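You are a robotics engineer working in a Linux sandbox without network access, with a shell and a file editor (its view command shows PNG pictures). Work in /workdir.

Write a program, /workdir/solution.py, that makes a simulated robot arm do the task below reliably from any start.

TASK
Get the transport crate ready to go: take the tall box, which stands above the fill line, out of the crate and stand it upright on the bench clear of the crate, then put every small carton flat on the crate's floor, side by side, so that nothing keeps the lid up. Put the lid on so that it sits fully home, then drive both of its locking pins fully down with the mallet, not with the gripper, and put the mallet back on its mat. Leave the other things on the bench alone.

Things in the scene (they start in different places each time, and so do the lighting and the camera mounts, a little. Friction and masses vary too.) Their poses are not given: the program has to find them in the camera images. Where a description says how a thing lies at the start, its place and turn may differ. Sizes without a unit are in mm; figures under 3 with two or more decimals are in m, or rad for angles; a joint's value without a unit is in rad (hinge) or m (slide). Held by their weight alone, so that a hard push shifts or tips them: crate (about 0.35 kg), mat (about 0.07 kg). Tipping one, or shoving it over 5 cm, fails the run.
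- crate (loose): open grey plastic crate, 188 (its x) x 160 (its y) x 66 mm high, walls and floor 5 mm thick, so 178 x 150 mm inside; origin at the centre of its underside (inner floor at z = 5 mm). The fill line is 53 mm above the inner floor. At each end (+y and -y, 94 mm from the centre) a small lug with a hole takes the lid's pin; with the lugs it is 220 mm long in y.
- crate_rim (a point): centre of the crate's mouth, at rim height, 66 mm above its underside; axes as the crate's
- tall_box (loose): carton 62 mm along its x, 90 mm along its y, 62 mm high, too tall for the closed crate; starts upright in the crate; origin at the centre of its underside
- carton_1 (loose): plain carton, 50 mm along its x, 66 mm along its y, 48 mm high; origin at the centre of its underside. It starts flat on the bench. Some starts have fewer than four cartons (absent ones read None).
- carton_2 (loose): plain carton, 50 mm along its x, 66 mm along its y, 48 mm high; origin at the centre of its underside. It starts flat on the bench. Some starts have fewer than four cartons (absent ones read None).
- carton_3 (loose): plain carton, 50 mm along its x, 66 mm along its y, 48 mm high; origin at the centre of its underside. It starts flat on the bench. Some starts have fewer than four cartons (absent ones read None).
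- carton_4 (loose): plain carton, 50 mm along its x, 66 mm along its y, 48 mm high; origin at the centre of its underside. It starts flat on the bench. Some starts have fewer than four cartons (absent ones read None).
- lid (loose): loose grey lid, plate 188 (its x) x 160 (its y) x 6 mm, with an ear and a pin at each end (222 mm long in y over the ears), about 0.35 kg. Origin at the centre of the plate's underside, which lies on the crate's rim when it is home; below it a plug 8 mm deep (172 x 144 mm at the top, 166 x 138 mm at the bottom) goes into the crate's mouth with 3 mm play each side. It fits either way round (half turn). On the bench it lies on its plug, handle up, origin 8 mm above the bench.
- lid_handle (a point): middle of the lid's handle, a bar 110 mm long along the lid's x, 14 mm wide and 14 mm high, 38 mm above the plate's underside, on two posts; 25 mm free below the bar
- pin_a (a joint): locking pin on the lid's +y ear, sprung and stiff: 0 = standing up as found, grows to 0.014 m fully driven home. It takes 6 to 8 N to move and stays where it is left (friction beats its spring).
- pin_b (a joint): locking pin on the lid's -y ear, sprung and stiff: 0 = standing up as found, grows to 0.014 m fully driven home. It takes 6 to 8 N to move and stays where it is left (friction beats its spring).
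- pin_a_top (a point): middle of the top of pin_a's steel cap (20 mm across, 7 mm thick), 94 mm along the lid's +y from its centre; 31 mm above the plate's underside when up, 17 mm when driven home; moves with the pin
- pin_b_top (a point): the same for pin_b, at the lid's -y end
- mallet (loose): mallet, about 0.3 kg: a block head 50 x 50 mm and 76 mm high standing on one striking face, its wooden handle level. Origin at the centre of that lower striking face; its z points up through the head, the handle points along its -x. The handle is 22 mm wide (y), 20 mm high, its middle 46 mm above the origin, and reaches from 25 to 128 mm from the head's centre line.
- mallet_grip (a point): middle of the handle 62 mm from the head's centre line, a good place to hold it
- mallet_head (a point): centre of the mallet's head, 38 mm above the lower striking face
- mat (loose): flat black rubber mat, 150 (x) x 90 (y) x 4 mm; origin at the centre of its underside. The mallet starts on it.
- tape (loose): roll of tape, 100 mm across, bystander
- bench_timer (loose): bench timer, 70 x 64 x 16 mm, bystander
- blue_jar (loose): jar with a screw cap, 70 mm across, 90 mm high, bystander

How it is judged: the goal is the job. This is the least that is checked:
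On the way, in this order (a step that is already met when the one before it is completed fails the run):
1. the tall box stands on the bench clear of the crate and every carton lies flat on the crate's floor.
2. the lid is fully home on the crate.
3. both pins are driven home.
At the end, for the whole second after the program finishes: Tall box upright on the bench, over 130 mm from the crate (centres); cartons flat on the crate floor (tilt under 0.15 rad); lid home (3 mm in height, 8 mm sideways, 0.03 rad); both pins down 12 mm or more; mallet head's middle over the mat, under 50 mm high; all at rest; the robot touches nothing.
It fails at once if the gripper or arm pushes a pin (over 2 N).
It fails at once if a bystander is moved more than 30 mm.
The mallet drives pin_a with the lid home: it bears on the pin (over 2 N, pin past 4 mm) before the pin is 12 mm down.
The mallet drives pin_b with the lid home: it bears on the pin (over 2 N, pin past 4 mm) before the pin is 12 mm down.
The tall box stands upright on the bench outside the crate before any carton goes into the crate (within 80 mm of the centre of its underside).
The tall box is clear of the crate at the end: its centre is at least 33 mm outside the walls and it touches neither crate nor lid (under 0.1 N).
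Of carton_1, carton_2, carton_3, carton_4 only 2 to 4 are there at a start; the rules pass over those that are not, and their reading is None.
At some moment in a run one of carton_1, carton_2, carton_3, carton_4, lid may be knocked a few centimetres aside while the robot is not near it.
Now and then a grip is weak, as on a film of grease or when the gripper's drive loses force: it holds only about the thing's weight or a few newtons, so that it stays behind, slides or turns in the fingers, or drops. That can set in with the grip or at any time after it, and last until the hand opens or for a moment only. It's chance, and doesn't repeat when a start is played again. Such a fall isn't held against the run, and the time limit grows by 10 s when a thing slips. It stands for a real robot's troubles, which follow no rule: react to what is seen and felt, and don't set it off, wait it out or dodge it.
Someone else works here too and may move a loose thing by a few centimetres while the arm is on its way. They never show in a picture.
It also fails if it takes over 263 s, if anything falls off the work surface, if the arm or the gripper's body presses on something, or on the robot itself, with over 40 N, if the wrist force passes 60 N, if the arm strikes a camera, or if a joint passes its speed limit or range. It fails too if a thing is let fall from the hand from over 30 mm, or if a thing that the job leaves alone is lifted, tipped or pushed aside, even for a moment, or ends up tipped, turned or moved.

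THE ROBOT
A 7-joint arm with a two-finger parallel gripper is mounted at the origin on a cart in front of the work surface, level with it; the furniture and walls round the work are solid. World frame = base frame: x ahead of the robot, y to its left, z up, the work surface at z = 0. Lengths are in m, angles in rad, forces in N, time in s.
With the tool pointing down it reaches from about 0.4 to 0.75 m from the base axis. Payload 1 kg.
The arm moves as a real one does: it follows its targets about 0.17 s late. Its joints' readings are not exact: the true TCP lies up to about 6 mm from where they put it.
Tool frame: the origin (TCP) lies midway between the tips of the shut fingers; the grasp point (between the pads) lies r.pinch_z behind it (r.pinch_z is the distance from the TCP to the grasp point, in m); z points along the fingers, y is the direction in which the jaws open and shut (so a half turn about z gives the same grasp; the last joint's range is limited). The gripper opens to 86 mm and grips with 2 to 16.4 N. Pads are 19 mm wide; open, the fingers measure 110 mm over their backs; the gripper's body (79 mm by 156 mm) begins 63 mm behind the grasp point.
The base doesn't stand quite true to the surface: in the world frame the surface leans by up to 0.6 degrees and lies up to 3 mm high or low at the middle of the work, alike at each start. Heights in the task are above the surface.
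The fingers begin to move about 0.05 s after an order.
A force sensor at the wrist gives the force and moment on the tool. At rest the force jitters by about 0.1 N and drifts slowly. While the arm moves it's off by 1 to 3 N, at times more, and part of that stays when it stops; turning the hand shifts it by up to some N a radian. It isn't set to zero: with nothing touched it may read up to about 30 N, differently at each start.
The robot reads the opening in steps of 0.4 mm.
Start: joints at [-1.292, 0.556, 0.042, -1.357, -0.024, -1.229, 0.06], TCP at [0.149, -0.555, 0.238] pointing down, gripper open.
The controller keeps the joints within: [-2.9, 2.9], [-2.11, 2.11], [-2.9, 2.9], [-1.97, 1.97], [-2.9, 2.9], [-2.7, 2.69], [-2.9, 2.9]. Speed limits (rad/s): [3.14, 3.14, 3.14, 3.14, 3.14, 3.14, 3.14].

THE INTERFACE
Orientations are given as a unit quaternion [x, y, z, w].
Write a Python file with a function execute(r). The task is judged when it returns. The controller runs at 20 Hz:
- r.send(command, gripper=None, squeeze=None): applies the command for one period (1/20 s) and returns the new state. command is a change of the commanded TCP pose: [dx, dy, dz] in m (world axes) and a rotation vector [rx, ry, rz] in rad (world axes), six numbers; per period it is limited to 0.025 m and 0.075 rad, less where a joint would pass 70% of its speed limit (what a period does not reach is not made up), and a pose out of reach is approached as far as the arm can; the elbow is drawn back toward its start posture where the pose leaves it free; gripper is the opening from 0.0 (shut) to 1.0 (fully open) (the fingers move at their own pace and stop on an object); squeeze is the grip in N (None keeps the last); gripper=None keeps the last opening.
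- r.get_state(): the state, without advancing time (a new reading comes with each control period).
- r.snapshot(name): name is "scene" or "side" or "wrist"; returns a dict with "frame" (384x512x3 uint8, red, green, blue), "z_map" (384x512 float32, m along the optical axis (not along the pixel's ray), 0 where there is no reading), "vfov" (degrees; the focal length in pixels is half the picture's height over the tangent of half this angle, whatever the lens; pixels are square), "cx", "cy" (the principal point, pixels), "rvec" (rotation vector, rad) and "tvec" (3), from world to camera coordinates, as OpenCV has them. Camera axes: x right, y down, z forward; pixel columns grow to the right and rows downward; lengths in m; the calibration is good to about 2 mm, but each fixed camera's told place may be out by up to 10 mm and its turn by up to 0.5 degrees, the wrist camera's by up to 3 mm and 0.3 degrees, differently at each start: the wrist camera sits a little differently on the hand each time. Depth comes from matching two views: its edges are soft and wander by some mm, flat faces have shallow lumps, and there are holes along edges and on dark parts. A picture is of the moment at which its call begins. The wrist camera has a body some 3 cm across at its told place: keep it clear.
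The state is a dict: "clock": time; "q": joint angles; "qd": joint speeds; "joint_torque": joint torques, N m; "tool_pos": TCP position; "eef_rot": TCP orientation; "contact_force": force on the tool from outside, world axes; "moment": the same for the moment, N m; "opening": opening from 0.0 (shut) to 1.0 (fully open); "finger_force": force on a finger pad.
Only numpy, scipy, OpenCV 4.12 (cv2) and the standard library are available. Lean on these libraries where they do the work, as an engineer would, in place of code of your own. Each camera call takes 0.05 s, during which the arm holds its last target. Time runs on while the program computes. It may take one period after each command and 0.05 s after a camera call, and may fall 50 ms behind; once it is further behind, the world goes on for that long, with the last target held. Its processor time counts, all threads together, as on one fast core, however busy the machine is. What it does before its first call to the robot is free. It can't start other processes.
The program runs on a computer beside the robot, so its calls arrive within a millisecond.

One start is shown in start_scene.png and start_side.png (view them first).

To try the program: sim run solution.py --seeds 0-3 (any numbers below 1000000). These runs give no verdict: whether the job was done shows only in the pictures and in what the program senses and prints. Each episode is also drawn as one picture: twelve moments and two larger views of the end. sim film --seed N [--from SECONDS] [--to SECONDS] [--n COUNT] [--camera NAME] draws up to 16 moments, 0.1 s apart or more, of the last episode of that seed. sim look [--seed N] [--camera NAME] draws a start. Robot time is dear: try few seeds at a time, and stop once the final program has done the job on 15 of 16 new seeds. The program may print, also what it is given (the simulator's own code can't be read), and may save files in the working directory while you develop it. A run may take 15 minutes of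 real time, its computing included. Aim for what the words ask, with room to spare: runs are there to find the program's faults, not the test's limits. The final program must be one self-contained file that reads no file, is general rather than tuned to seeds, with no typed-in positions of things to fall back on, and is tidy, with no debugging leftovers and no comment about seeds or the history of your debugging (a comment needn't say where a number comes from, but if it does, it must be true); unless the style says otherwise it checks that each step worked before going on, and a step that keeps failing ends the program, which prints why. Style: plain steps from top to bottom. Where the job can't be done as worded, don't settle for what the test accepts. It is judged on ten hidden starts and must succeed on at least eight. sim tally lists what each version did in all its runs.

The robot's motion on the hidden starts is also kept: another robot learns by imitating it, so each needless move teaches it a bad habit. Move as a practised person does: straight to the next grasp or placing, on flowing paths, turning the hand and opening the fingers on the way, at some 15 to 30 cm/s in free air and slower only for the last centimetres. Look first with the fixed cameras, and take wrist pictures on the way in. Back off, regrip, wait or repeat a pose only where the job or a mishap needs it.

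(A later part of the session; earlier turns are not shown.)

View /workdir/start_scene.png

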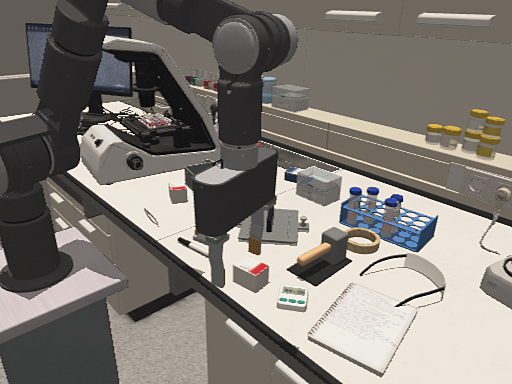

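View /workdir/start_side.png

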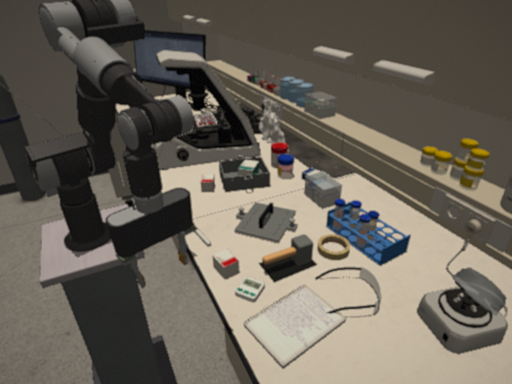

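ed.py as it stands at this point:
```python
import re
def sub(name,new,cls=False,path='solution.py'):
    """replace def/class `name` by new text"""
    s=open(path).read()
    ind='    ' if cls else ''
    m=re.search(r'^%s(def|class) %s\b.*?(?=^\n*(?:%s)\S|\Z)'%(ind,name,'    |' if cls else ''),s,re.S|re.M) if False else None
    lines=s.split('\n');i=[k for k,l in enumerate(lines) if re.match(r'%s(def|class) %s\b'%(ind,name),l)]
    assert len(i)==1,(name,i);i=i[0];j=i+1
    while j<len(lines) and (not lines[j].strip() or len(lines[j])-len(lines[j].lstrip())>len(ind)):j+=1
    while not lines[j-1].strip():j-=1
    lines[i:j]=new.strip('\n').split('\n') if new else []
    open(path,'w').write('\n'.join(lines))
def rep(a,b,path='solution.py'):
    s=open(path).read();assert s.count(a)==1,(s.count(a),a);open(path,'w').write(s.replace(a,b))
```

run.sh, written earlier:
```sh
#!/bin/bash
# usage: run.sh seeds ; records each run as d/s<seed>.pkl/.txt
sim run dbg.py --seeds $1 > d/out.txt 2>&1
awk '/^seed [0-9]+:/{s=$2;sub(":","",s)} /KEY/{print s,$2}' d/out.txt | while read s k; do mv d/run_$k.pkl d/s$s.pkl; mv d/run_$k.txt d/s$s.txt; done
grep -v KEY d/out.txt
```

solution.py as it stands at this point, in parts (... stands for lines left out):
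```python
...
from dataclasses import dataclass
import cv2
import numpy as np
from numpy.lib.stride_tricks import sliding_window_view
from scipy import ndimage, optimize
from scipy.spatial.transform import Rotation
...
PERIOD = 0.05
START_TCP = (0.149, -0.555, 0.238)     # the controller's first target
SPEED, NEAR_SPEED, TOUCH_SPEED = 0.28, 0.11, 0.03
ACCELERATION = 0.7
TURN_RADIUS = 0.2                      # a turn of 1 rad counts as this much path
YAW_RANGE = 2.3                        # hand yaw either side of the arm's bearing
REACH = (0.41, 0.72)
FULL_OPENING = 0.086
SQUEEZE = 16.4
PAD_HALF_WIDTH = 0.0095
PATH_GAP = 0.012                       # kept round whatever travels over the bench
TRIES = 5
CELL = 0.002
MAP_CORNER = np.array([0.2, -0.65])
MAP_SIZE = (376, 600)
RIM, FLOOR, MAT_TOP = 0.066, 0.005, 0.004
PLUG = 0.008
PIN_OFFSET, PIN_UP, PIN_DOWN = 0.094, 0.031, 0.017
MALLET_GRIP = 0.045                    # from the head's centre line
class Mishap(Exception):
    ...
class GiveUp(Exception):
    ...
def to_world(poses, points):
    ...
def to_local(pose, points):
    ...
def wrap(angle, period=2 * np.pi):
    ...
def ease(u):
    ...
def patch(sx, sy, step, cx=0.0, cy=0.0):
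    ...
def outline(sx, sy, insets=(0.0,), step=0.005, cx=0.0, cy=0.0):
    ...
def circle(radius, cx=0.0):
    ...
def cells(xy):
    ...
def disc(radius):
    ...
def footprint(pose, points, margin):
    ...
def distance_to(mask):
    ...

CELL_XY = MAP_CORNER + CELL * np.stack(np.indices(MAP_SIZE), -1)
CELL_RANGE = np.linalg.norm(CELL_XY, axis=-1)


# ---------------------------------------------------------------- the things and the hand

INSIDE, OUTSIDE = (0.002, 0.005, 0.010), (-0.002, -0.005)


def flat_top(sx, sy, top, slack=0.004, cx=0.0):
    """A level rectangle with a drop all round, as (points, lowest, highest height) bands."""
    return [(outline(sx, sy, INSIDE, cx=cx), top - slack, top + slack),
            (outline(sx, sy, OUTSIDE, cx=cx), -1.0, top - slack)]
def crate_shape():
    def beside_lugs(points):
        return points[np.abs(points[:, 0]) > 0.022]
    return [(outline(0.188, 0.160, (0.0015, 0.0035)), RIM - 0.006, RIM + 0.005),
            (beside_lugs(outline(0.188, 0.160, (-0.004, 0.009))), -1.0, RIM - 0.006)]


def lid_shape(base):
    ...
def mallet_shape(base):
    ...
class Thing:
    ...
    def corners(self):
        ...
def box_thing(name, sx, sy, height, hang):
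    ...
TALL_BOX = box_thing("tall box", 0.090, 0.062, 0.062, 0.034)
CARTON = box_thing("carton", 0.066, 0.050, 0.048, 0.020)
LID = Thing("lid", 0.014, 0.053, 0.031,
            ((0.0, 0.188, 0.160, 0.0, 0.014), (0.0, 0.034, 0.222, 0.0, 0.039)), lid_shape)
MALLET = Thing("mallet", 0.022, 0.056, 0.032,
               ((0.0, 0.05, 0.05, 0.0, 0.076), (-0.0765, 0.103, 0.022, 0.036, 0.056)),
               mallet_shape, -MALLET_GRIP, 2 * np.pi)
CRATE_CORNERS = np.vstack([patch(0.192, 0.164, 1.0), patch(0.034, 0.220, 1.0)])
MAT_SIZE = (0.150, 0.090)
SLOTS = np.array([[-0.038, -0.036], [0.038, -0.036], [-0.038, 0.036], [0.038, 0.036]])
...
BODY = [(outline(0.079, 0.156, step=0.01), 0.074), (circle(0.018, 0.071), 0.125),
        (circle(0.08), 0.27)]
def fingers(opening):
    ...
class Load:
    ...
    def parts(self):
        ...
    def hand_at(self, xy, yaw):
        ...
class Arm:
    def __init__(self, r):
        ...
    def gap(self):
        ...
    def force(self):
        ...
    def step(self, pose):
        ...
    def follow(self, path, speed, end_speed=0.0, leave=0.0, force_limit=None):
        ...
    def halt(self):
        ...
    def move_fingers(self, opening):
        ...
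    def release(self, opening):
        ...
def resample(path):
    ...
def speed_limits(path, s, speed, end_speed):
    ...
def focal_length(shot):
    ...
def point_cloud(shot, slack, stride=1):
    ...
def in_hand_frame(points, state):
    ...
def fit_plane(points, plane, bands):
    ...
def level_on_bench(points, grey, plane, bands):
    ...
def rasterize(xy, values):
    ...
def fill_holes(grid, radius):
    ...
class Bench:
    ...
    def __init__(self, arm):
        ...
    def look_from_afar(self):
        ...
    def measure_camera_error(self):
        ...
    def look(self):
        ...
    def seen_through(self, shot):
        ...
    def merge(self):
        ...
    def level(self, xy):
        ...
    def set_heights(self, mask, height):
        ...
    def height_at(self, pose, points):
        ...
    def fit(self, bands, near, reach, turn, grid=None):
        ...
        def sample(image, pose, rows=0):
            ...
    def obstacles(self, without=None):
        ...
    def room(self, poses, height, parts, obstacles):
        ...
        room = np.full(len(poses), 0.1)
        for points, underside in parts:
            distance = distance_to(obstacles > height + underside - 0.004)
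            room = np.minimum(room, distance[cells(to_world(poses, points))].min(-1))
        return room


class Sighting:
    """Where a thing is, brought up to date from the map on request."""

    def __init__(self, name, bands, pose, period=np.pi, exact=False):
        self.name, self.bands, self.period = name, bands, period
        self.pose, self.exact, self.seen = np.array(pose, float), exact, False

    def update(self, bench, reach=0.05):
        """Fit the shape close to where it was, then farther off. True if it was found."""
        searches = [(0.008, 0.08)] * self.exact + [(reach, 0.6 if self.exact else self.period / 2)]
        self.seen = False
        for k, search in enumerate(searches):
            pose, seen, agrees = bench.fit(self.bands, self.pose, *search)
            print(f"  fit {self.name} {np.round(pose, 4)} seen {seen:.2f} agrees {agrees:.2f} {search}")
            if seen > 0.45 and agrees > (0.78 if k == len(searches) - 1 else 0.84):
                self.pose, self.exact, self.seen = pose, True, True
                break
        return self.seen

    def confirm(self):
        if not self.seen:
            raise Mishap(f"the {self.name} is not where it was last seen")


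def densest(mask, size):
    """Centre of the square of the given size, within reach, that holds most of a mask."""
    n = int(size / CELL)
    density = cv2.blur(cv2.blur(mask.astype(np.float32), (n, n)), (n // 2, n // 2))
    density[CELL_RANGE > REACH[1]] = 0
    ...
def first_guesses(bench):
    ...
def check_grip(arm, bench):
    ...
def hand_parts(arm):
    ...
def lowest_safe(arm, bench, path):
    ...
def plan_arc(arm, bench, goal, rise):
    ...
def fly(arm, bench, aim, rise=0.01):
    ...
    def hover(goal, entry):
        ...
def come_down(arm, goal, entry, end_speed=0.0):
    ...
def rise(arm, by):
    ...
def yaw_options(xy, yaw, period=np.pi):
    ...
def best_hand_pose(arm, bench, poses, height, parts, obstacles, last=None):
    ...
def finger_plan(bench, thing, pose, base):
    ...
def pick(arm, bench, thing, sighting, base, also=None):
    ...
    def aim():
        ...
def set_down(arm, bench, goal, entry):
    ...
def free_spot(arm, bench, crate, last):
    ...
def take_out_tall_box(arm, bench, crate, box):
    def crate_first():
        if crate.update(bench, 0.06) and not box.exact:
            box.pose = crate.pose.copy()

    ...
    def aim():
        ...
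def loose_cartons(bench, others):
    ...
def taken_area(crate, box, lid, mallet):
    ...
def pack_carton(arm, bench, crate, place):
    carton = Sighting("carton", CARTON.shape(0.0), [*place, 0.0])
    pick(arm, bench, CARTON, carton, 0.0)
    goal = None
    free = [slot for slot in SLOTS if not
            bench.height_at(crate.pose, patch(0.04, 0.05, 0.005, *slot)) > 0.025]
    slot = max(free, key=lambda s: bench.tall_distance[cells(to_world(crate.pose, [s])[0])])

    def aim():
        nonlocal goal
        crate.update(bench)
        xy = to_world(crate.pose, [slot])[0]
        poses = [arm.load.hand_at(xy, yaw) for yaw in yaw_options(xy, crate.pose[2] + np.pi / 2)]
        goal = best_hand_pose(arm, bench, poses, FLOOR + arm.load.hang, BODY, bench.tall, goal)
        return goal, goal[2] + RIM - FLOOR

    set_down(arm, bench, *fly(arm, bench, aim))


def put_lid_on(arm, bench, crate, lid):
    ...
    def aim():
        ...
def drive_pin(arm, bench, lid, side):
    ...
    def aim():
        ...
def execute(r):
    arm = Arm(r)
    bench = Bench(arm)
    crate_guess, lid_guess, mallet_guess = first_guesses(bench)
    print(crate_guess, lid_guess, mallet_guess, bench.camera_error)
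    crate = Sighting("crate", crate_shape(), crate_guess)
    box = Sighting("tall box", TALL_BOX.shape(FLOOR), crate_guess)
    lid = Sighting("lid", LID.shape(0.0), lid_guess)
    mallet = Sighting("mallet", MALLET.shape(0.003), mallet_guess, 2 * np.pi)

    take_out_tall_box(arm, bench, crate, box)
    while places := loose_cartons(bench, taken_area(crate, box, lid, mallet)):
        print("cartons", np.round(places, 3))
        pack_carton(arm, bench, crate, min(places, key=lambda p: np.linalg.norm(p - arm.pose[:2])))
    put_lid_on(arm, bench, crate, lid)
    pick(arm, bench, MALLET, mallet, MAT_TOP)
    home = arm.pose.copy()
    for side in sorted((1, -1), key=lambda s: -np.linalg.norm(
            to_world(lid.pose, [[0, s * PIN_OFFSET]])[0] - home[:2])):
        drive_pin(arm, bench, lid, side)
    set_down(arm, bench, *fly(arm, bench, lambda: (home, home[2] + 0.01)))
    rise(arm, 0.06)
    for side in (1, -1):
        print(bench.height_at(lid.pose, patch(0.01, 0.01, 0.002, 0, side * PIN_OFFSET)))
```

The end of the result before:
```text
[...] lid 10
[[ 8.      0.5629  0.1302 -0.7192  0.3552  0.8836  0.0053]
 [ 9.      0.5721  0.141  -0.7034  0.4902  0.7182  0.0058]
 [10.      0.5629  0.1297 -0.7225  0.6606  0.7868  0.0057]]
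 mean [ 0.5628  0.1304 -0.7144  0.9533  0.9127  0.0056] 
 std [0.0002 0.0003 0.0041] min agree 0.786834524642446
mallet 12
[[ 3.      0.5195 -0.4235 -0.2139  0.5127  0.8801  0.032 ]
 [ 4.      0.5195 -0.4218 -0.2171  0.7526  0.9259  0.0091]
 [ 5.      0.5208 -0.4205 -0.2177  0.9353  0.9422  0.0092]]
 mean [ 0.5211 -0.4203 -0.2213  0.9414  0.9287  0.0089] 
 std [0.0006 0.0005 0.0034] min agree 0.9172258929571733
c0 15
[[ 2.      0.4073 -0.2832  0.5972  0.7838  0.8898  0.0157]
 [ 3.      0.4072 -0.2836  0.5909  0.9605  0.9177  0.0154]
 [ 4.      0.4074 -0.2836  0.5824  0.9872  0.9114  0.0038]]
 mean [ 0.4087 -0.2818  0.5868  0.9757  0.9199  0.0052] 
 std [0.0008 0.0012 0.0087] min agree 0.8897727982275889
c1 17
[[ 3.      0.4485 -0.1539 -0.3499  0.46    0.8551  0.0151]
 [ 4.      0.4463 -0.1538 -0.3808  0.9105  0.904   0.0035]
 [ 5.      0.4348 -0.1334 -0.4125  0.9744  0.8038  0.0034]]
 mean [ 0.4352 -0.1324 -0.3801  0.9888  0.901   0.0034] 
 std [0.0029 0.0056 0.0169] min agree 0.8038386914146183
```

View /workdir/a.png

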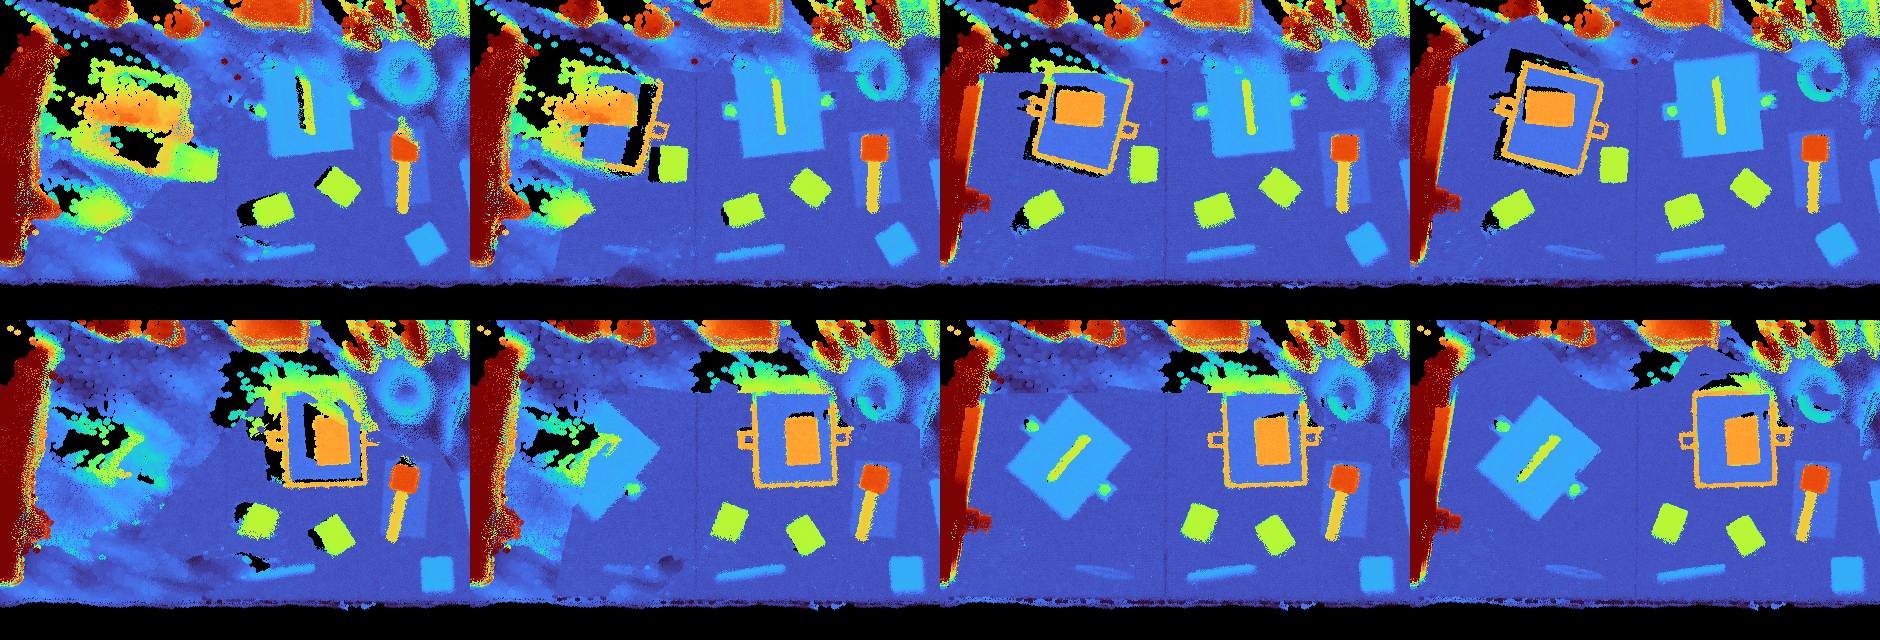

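```bash
cd /workdir; sed -i 's/(0.78 if k == len(searches) - 1 else 0.84)/(0.76 if k == len(searches) - 1 else 0.82)/; s/seen > 0.45 and/seen > 0.5 and/' solution.py; ./run.sh 3; cat d/s3.txt
```

```text
seed 3: ran (5.3 s)
  peaks (forces smoothed over 0.04 s; joint_speed as a share of its limit): {'wrist_N': 32.13, 'joint_speed': 0.35}; upsets: ['carton_1 was moved 25 mm at 2.9 s']
  printed:
    0.10 [ 0.622 -0.248  0.   ] [0.57 0.11 0.  ] [ 0.52  -0.418  0.   ] [-0.00015351 -0.00142367  0.        ]
    Traceback (most recent call last):
      File "/workdir/dbg.py", line 20, in execute
        try: sol.execute(p)
             ~~~~~~~~~~~^^^
      File "solution.py", line 906, in execute
        take_out_tall_box(arm, bench, crate, box)
        ~~~~~~~~~~~~~~~~~^^^^^^^^^^^^^^^^^^^^^^^^
      File "solution.py", line 810, in take_out_tall_box
        pick(arm, bench, TALL_BOX, box, FLOOR, crate_first)
        ~~~~^^^^^^^^^^^^^^^^^^^^^^^^^^^^^^^^^^^^^^^^^^^^^^^
      File "solution.py", line 744, in pick
        raise Mishap(f"the fingers touched something beside the {thing.name}")
    sol.Mishap: the fingers touched something beside the tall box
    
seed 3 drawn, picture: /workdir/pics/film_24_3.png
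1 run
0.10 [ 0.622 -0.248  0.   ] [0.57 0.11 0.  ] [ 0.52  -0.418  0.   ] [-0.00015351 -0.00142367  0.        ]
0.10   fit crate [ 0.562  -0.308  -1.5708] seen 0.00 agrees 0.50 (0.06, 1.5707963267948966)
0.10   fit tall box [ 0.57   -0.3    -1.5708] seen 0.00 agrees 0.50 (0.05, 1.5707963267948966)
0.10   fingers 0.086 0.0000 room 0.000
0.10   pose 0.622 -0.248 -0.38 room 0.100
0.95   fit crate [ 0.6059 -0.2585  0.018 ] seen 0.03 agrees 0.85 (0.06, 1.5707963267948966)
0.95   fit tall box [ 0.5646 -0.2996  0.4858] seen 0.03 agrees 0.85 (0.05, 1.5707963267948966)
0.95   fingers 0.086 0.0000 room 0.000
0.95   pose 0.622 -0.248 -0.38 room 0.100
1.55   fit crate [ 0.6021 -0.26    0.0383] seen 0.47 agrees 0.70 (0.06, 1.5707963267948966)
1.55   fit tall box [ 0.5831 -0.297   1.5839] seen 0.67 agrees 0.76 (0.05, 1.5707963267948966)
1.55   fingers 0.067 0.0005 room 0.000
1.55   pose 0.583 -0.297 -1.56 room 0.085
2.20   fit crate [ 0.6022 -0.2608  0.0315] seen 0.88 agrees 0.77 (0.06, 1.5707963267948966)
2.20   fit tall box [ 0.5813 -0.2948  1.5794] seen 0.73 agrees 0.70 (0.008, 0.08)
2.20   fit tall box [ 0.582  -0.2639  1.6093] seen 0.68 agrees 0.78 (0.05, 0.6)
2.20   fingers 0.076 0.0050 room 0.000
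2.20   pose 0.577 -0.264 -1.53 room 0.100
2.90   fit crate [ 0.6021 -0.2605  0.0309] seen 0.93 agrees 0.83 (0.008, 0.08)
2.90   fit tall box [ 0.583  -0.2635  1.6182] seen 0.69 agrees 0.80 (0.008, 0.08)
2.90   fit tall box [ 0.583  -0.2635  1.6182] seen 0.69 agrees 0.80 (0.05, 0.6)
2.90   fingers 0.075 0.0045 room 0.000
2.90   pose 0.578 -0.264 -1.52 room 0.100
3.40   fit crate [ 0.6015 -0.2605  0.0309] seen 0.96 agrees 0.89 (0.008, 0.08)
3.40   fit tall box [ 0.5815 -0.2642  1.6438] seen 0.71 agrees 0.81 (0.008, 0.08)
3.40   fit tall box [ 0.5815 -0.2642  1.6438] seen 0.71 agrees 0.81 (0.05, 0.6)
3.40   fingers 0.076 0.0050 room 0.000
3.40   pose 0.577 -0.265 -1.50 room 0.100
```

```bash
cd /workdir; cat > e1.py <<'E'
from ed import *
sub('Sighting','''
class Sighting:
    """Where a thing is, brought up to date from the map on request."""

    def __init__(self, name, bands, pose, reach=0.08, period=np.pi, agreement=0.8):
        self.name, self.bands, self.pose = name, bands, np.array(pose, float)
        self.reach, self.period, self.agreement = reach, period, agreement
        self.exact = False      # whether the wrist camera has ever made it out
        self.sure = False       # whether the last update saw it well

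    def update(self, bench):
        pose, seen, agrees = bench.fit(self.bands, self.pose, self.reach, self.period / 2)
        print(f"  fit {self.name} {np.round(pose, 4)} seen {seen:.2f} agrees {agrees:.2f}")
        found = seen > 0.45 and agrees > self.agreement
        self.sure = found and seen > 0.7
        if found:
            self.pose, self.exact = pose, True
        return found

    def confirm(self):
        if not self.sure:
            raise Mishap(f"the {self.name} is not where it was last seen")
''')
rep('''        if crate.update(bench, 0.06) and not box.exact:
            box.pose = crate.pose.copy()''','''        if crate.update(bench) and not box.exact:
            box.pose = crate.pose.copy()''')
rep('(0.0015, 0.0035)), RIM','(0.0025,), 0.003), RIM')
rep('(-0.004, 0.009)','(-0.0045, 0.0095)')
rep('INSIDE, OUTSIDE = (0.002, 0.005, 0.010), (-0.002, -0.005)','INSIDE, OUTSIDE = (0.002, 0.006, 0.016), (-0.003, -0.007)')
rep('crate_shape(), crate_guess)','crate_shape(), crate_guess, agreement=0.74)')
rep('shape(FLOOR), crate_guess)','shape(FLOOR), crate_guess, 0.05, agreement=0.85)')
rep('mallet_guess, 2 * np.pi)','mallet_guess, period=2 * np.pi)')
rep('[*place, 0.0])','[*place, 0.0], 0.045)')
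E
python3 e1.py; ./run.sh 3; cat d/s3.txt
```

```text
seed 3: ran (34.55 s)
  peaks (forces smoothed over 0.04 s; joint_speed as a share of its limit): {'wrist_N': 9.43, 'joint_speed': 0.31}; upsets: ['carton_1 was moved 25 mm at 3.0 s']
  printed:
    0.10 [ 0.622 -0.248  0.   ] [0.57 0.11 0.  ] [ 0.52  -0.418  0.   ] [-0.00015351 -0.00142367  0.        ]
    7.25 cartons [[ 0.408 -0.28 ]
     [ 0.445 -0.142]]
    13.50 cartons [[ 0.408 -0.281]]
    Traceback (most recent call last):
      File "/workdir/dbg.py", line 20, in execute
        try: sol.execute(p)
             ~~~~~~~~~~~^^^
      File "solution.py", line 914, in execute
        drive_pin(arm, bench, lid, side)
        ~~~~~~~~~^^^^^^^^^^^^^^^^^^^^^^^
      File "solution.py", line 886, in drive_pin
        goal, entry = fly(arm, bench, aim)
                      ~~~^^^^^^^^^^^^^^^^^
      File "solution.py", line 650, in fly
        raise Mishap("the hand met something on its way")
    sol.Mishap: the hand met something on its way
    
seed 3 drawn, picture: /workdir/pics/film_25_3.png
1 run
0.10 [ 0.622 -0.248  0.   ] [0.57 0.11 0.  ] [ 0.52  -0.418  0.   ] [-0.00015351 -0.00142367  0.        ]
0.10   fit crate [ 0.542  -0.328  -1.5708] seen 0.00 agrees 0.50
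0.10   fit tall box [ 0.57   -0.3    -1.5708] seen 0.00 agrees 0.50
0.10   fingers 0.086 0.0000 room 0.000
0.10   pose 0.622 -0.248 -0.38 room 0.100
0.95   fit crate [ 0.6055 -0.2591  0.0148] seen 0.03 agrees 0.88
0.95   fit tall box [ 0.5624 -0.2994  0.4885] seen 0.04 agrees 0.85
0.95   fingers 0.086 0.0000 room 0.000
0.95   pose 0.622 -0.248 -0.38 room 0.100
1.55   fit crate [ 0.6019 -0.2603  0.0374] seen 0.51 agrees 0.73
1.55   fit tall box [ 0.5837 -0.2965 -1.56  ] seen 0.66 agrees 0.80
1.55   fingers 0.086 0.0000 room 0.000
1.55   pose 0.622 -0.248 -0.38 room 0.100
2.15   fit crate [ 0.602  -0.2608  0.0351] seen 0.94 agrees 0.79
2.15   fit tall box [ 0.5959 -0.277   0.0581] seen 0.97 agrees 0.93
2.15   fingers 0.071 -0.0025 room 0.000
2.15   pose 0.596 -0.279 0.06 room 0.100
2.80   fit crate [ 0.6017 -0.2598  0.0351] seen 0.98 agrees 0.86
2.80   fit tall box [ 0.5979 -0.2765  0.0665] seen 0.94 agrees 0.95
2.80   fingers 0.071 -0.0025 room 0.000
2.80   pose 0.598 -0.279 0.07 room 0.100
3.15   fit crate [ 0.6017 -0.2598  0.0343] seen 0.99 agrees 0.90
3.15   fit tall box [ 0.5969 -0.2762  0.0729] seen 0.99 agrees 0.95
3.15   fingers 0.071 -0.0025 room 0.000
3.15   pose 0.597 -0.279 0.07 room 0.100
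3.55   fit crate [ 0.6016 -0.2598  0.0329] seen 0.99 agrees 0.92
3.55   fit tall box [ 0.5965 -0.2757  0.0706] seen 1.00 agrees 0.96
3.55   fingers 0.072 -0.0030 room 0.000
3.55   pose 0.597 -0.279 0.07 room 0.100
4.40   gripped 0.0621 t=4.4 err [-0.0004  0.0004  0.0014]
4.40   spot 0.672 -0.066 0.07 room 0.040 n=9007
5.30   grip tall box n=1024 [ 0.0016  0.0004 -0.0007] ff=16.4
5.30   spot 0.672 -0.066 0.07 room 0.042 n=9034
5.70   grip tall box n=1028 [ 0.0023  0.0007 -0.0006] ff=16.4
5.70   spot 0.672 -0.066 0.07 room 0.042 n=8904
6.20   grip tall box n=1019 [ 0.0024 -0.0006 -0.0007] ff=16.4
6.20   spot 0.672 -0.066 0.07 room 0.042 n=8839
6.95   set down short 0.0000 t=7.0 err [ 0.0001 -0.0009  0.0031]
7.25 cartons [[ 0.408 -0.28 ]
 [ 0.445 -0.142]]
7.25   fit carton [ 0.4488 -0.1505 -0.4186] seen 0.41 agrees 0.87
7.25   fingers 0.086 0.0000 room 0.000
7.25   pose 0.445 -0.142 -0.31 room 0.100
8.15   fit carton [ 0.4339 -0.1379 -0.1225] seen 0.42 agrees 0.82
8.15   fingers 0.086 0.0000 room 0.000
8.15   pose 0.445 -0.142 -0.31 room 0.100
8.50   fit carton [ 0.4344 -0.131  -0.3727] seen 0.81 agrees 0.95
8.50   fingers 0.072 0.0000 room 0.006
8.50   pose 0.434 -0.131 -0.37 room 0.100
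9.05   fit carton [ 0.4342 -0.1312 -0.3742] seen 0.98 agrees 0.97
9.05   fingers 0.074 0.0000 room 0.006
9.05   pose 0.434 -0.131 -0.37 room 0.100
10.00   gripped 0.0502 t=10.0 err [-0.0004 -0.0019  0.0014]
10.00   fit crate [ 0.6017 -0.2596  0.0361] seen 1.00 agrees 0.96
10.00   pose 0.565 -0.297 -1.53 room 0.100
10.90   grip carton n=574 [-0.0014  0.0059 -0.0008] ff=16.4
10.90   fit crate [ 0.6017 -0.2597  0.0374] seen 1.00 agrees 0.96
10.90   pose 0.565 -0.297 -1.53 room 0.100
11.50   grip carton n=574 [-0.0003  0.007  -0.0008] ff=16.4
11.50   fit crate [ 0.6014 -0.2603  0.0354] seen 0.98 agrees 0.96
11.50   pose 0.565 -0.298 -1.54 room 0.100
12.05   grip carton n=570 [-0.0009  0.0042 -0.0008] ff=16.4
12.05   fit crate [ 0.6013 -0.2608  0.0358] seen 0.98 agrees 0.96
12.05   pose 0.565 -0.298 -1.54 room 0.100
13.20   set down short 0.0000 t=13.2 err [-0.0001 -0.0005  0.0021]
13.50 cartons [[ 0.408 -0.281]]
13.50   fit carton [ 0.4088 -0.282   0.5864] seen 0.99 agrees 0.95
13.50   fingers 0.074 0.0000 room 0.010
13.50   pose 0.409 -0.282 -2.56 room 0.100
14.45   fit carton [ 0.4086 -0.2821  0.5773] seen 1.00 agrees 0.96
14.45   fingers 0.074 0.0000 room 0.012
14.45   pose 0.409 -0.282 -2.56 room 0.100
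14.85   fit carton [ 0.4081 -0.2821  0.566 ] seen 1.00 agrees 0.96
14.85   fingers 0.074 0.0000 room 0.012
14.85   pose 0.408 -0.282 -2.58 room 0.100
15.35   fit carton [ 0.4076 -0.282   0.5864] seen 1.00 agrees 0.97
15.35   fingers 0.074 0.0000 room 0.012
15.35   pose 0.408 -0.282 -2.56 room 0.100
16.35   gripped 0.0502 t=16.4 err [ 0.0003 -0.0001  0.0009]
16.35   fit crate [ 0.6007 -0.2607  0.0323] seen 0.97 agrees 0.94
16.35   pose 0.640 -0.295 -1.54 room 0.100
17.25   grip carton n=575 [-0.0014  0.0054 -0.0003] ff=16.4
17.25   fit crate [ 0.6007 -0.2607  0.0316] seen 0.97 agrees 0.94
17.25   pose 0.640 -0.295 -1.54 room 0.100
17.85   grip carton n=569 [-0.0022  0.0053 -0.0003] ff=16.4
17.85   fit crate [ 0.6008 -0.2607  0.0337] seen 0.98 agrees 0.94
17.85   pose 0.640 -0.295 -1.54 room 0.100
18.40   grip carton n=582 [-0.0025  0.0062 -0.0003] ff=16.4
18.40   fit crate [ 0.601  -0.2606  0.035 ] seen 0.99 agrees 0.94
18.40   pose 0.640 -0.295 -1.54 room 0.100
19.60   set down short 0.0000 t=19.6 err [-0.0002 -0.0007  0.002 ]
19.90   fit lid [ 0.5641  0.1312 -0.7298] seen 0.54 agrees 0.80
19.90   fingers 0.054 0.0000 room 0.020
19.90   pose 0.564 0.131 -0.73 room 0.100
20.80   fit lid [ 0.5641  0.1312 -0.73  ] seen 0.54 agrees 0.80
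20.80   fingers 0.054 0.0000 room 0.020
20.80   pose 0.564 0.131 -0.73 room 0.100
21.40   fit lid [ 0.5645  0.1315 -0.7268] seen 0.54 agrees 0.81
21.40   fingers 0.054 0.0000 room 0.020
21.40   pose 0.564 0.132 -0.73 room 0.100
22.00   fit lid [ 0.563   0.1301 -0.7096] seen 0.66 agrees 0.91
22.00   fingers 0.054 0.0000 room 0.020
22.00   pose 0.563 0.130 -0.71 room 0.100
22.50   fit lid [ 0.5631  0.1303 -0.7119] seen 0.88 agrees 0.95
22.50   fingers 0.054 0.0000 room 0.020
22.50   pose 0.563 0.130 -0.71 room 0.100
23.50   gripped 0.0141 t=23.5 err [-0.0013 -0.0006  0.0002]
23.50   fit crate [ 0.6011 -0.2603  0.0365] seen 0.99 agrees 0.96
23.50   pose 0.601 -0.260 0.04 room 0.100
24.40   grip lid n=3618 [-0.0021  0.0079  0.0001] ff=16.4
24.40   fit crate [ 0.6011 -0.2603  0.0367] seen 0.99 agrees 0.96
24.40   pose 0.601 -0.260 0.04 room 0.100
25.00   grip lid n=3640 [-0.0019  0.008   0.0001] ff=16.4
25.00   fit crate [ 0.6011 -0.26    0.0317] seen 1.00 agrees 0.96
25.00   pose 0.601 -0.260 0.03 room 0.100
25.50   grip lid n=3639 [-0.0022  0.0077  0.0002] ff=16.4
25.50   fit crate [ 0.6013 -0.2599  0.0346] seen 1.00 agrees 0.96
25.50   pose 0.601 -0.260 0.03 room 0.100
26.00   grip lid n=3668 [-0.0018  0.0066  0.0001] ff=16.4
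26.00   fit crate [ 0.6013 -0.2599  0.0346] seen 1.00 agrees 0.96
26.00   pose 0.601 -0.260 0.03 room 0.100
26.70   set down short 0.0061 t=26.7 err [-0.      0.     -0.0001]
27.00   fit mallet [ 0.5208 -0.4196 -0.212 ] seen 0.97 agrees 0.94
27.00   fingers 0.046 0.0000 room 0.012
27.00   pose 0.477 -0.410 -0.21 room 0.075
27.85   fit mallet [ 0.5212 -0.4203 -0.2221] seen 0.98 agrees 0.94
27.85   fingers 0.046 0.0000 room 0.012
27.85   pose 0.477 -0.410 -0.22 room 0.075
28.35   fit mallet [ 0.521  -0.4206 -0.2194] seen 0.98 agrees 0.96
28.35   fingers 0.046 0.0000 room 0.012
28.35   pose 0.477 -0.411 -0.22 room 0.076
29.45   gripped 0.0220 t=29.4 err [-0.0012 -0.0008  0.0012]
29.45   fit lid [ 0.6037 -0.2622  0.0444] seen 0.99 agrees 0.97
29.45   pose 0.556 -0.158 -0.22 room 0.100
30.35   grip mallet n=684 [-0.0052  0.0043 -0.0008] ff=16.3
30.35   fit lid [ 0.6036 -0.2627  0.0427] seen 0.99 agrees 0.96
30.35   pose 0.556 -0.159 -0.22 room 0.100
30.90   grip mallet n=686 [-0.0051  0.0058 -0.0008] ff=16.3
30.90   fit lid [ 0.6036 -0.2624  0.0414] seen 0.99 agrees 0.96
30.90   pose 0.556 -0.159 -0.22 room 0.100
31.40   grip mallet n=686 [-0.0061  0.0089 -0.0007] ff=16.3
31.40   fit lid [ 0.6039 -0.2619  0.0434] seen 0.98 agrees 0.97
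31.40   pose 0.556 -0.158 -0.22 room 0.100
32.75   press [ 0.   0.4  0.5  0.8  1.1  6.4  7.2  7.5  7.3  7.2  7.5  8.1  8.1  8.3
  8.5  9.9 11.  12.6 12.8 13.  13.3] -0.0040000000000000036 -0.0021715326155702375
32.75   fit lid [ 0.6039 -0.2619  0.0432] seen 0.98 agrees 0.97
32.75   pose 0.564 -0.346 -0.22 room 0.100
```

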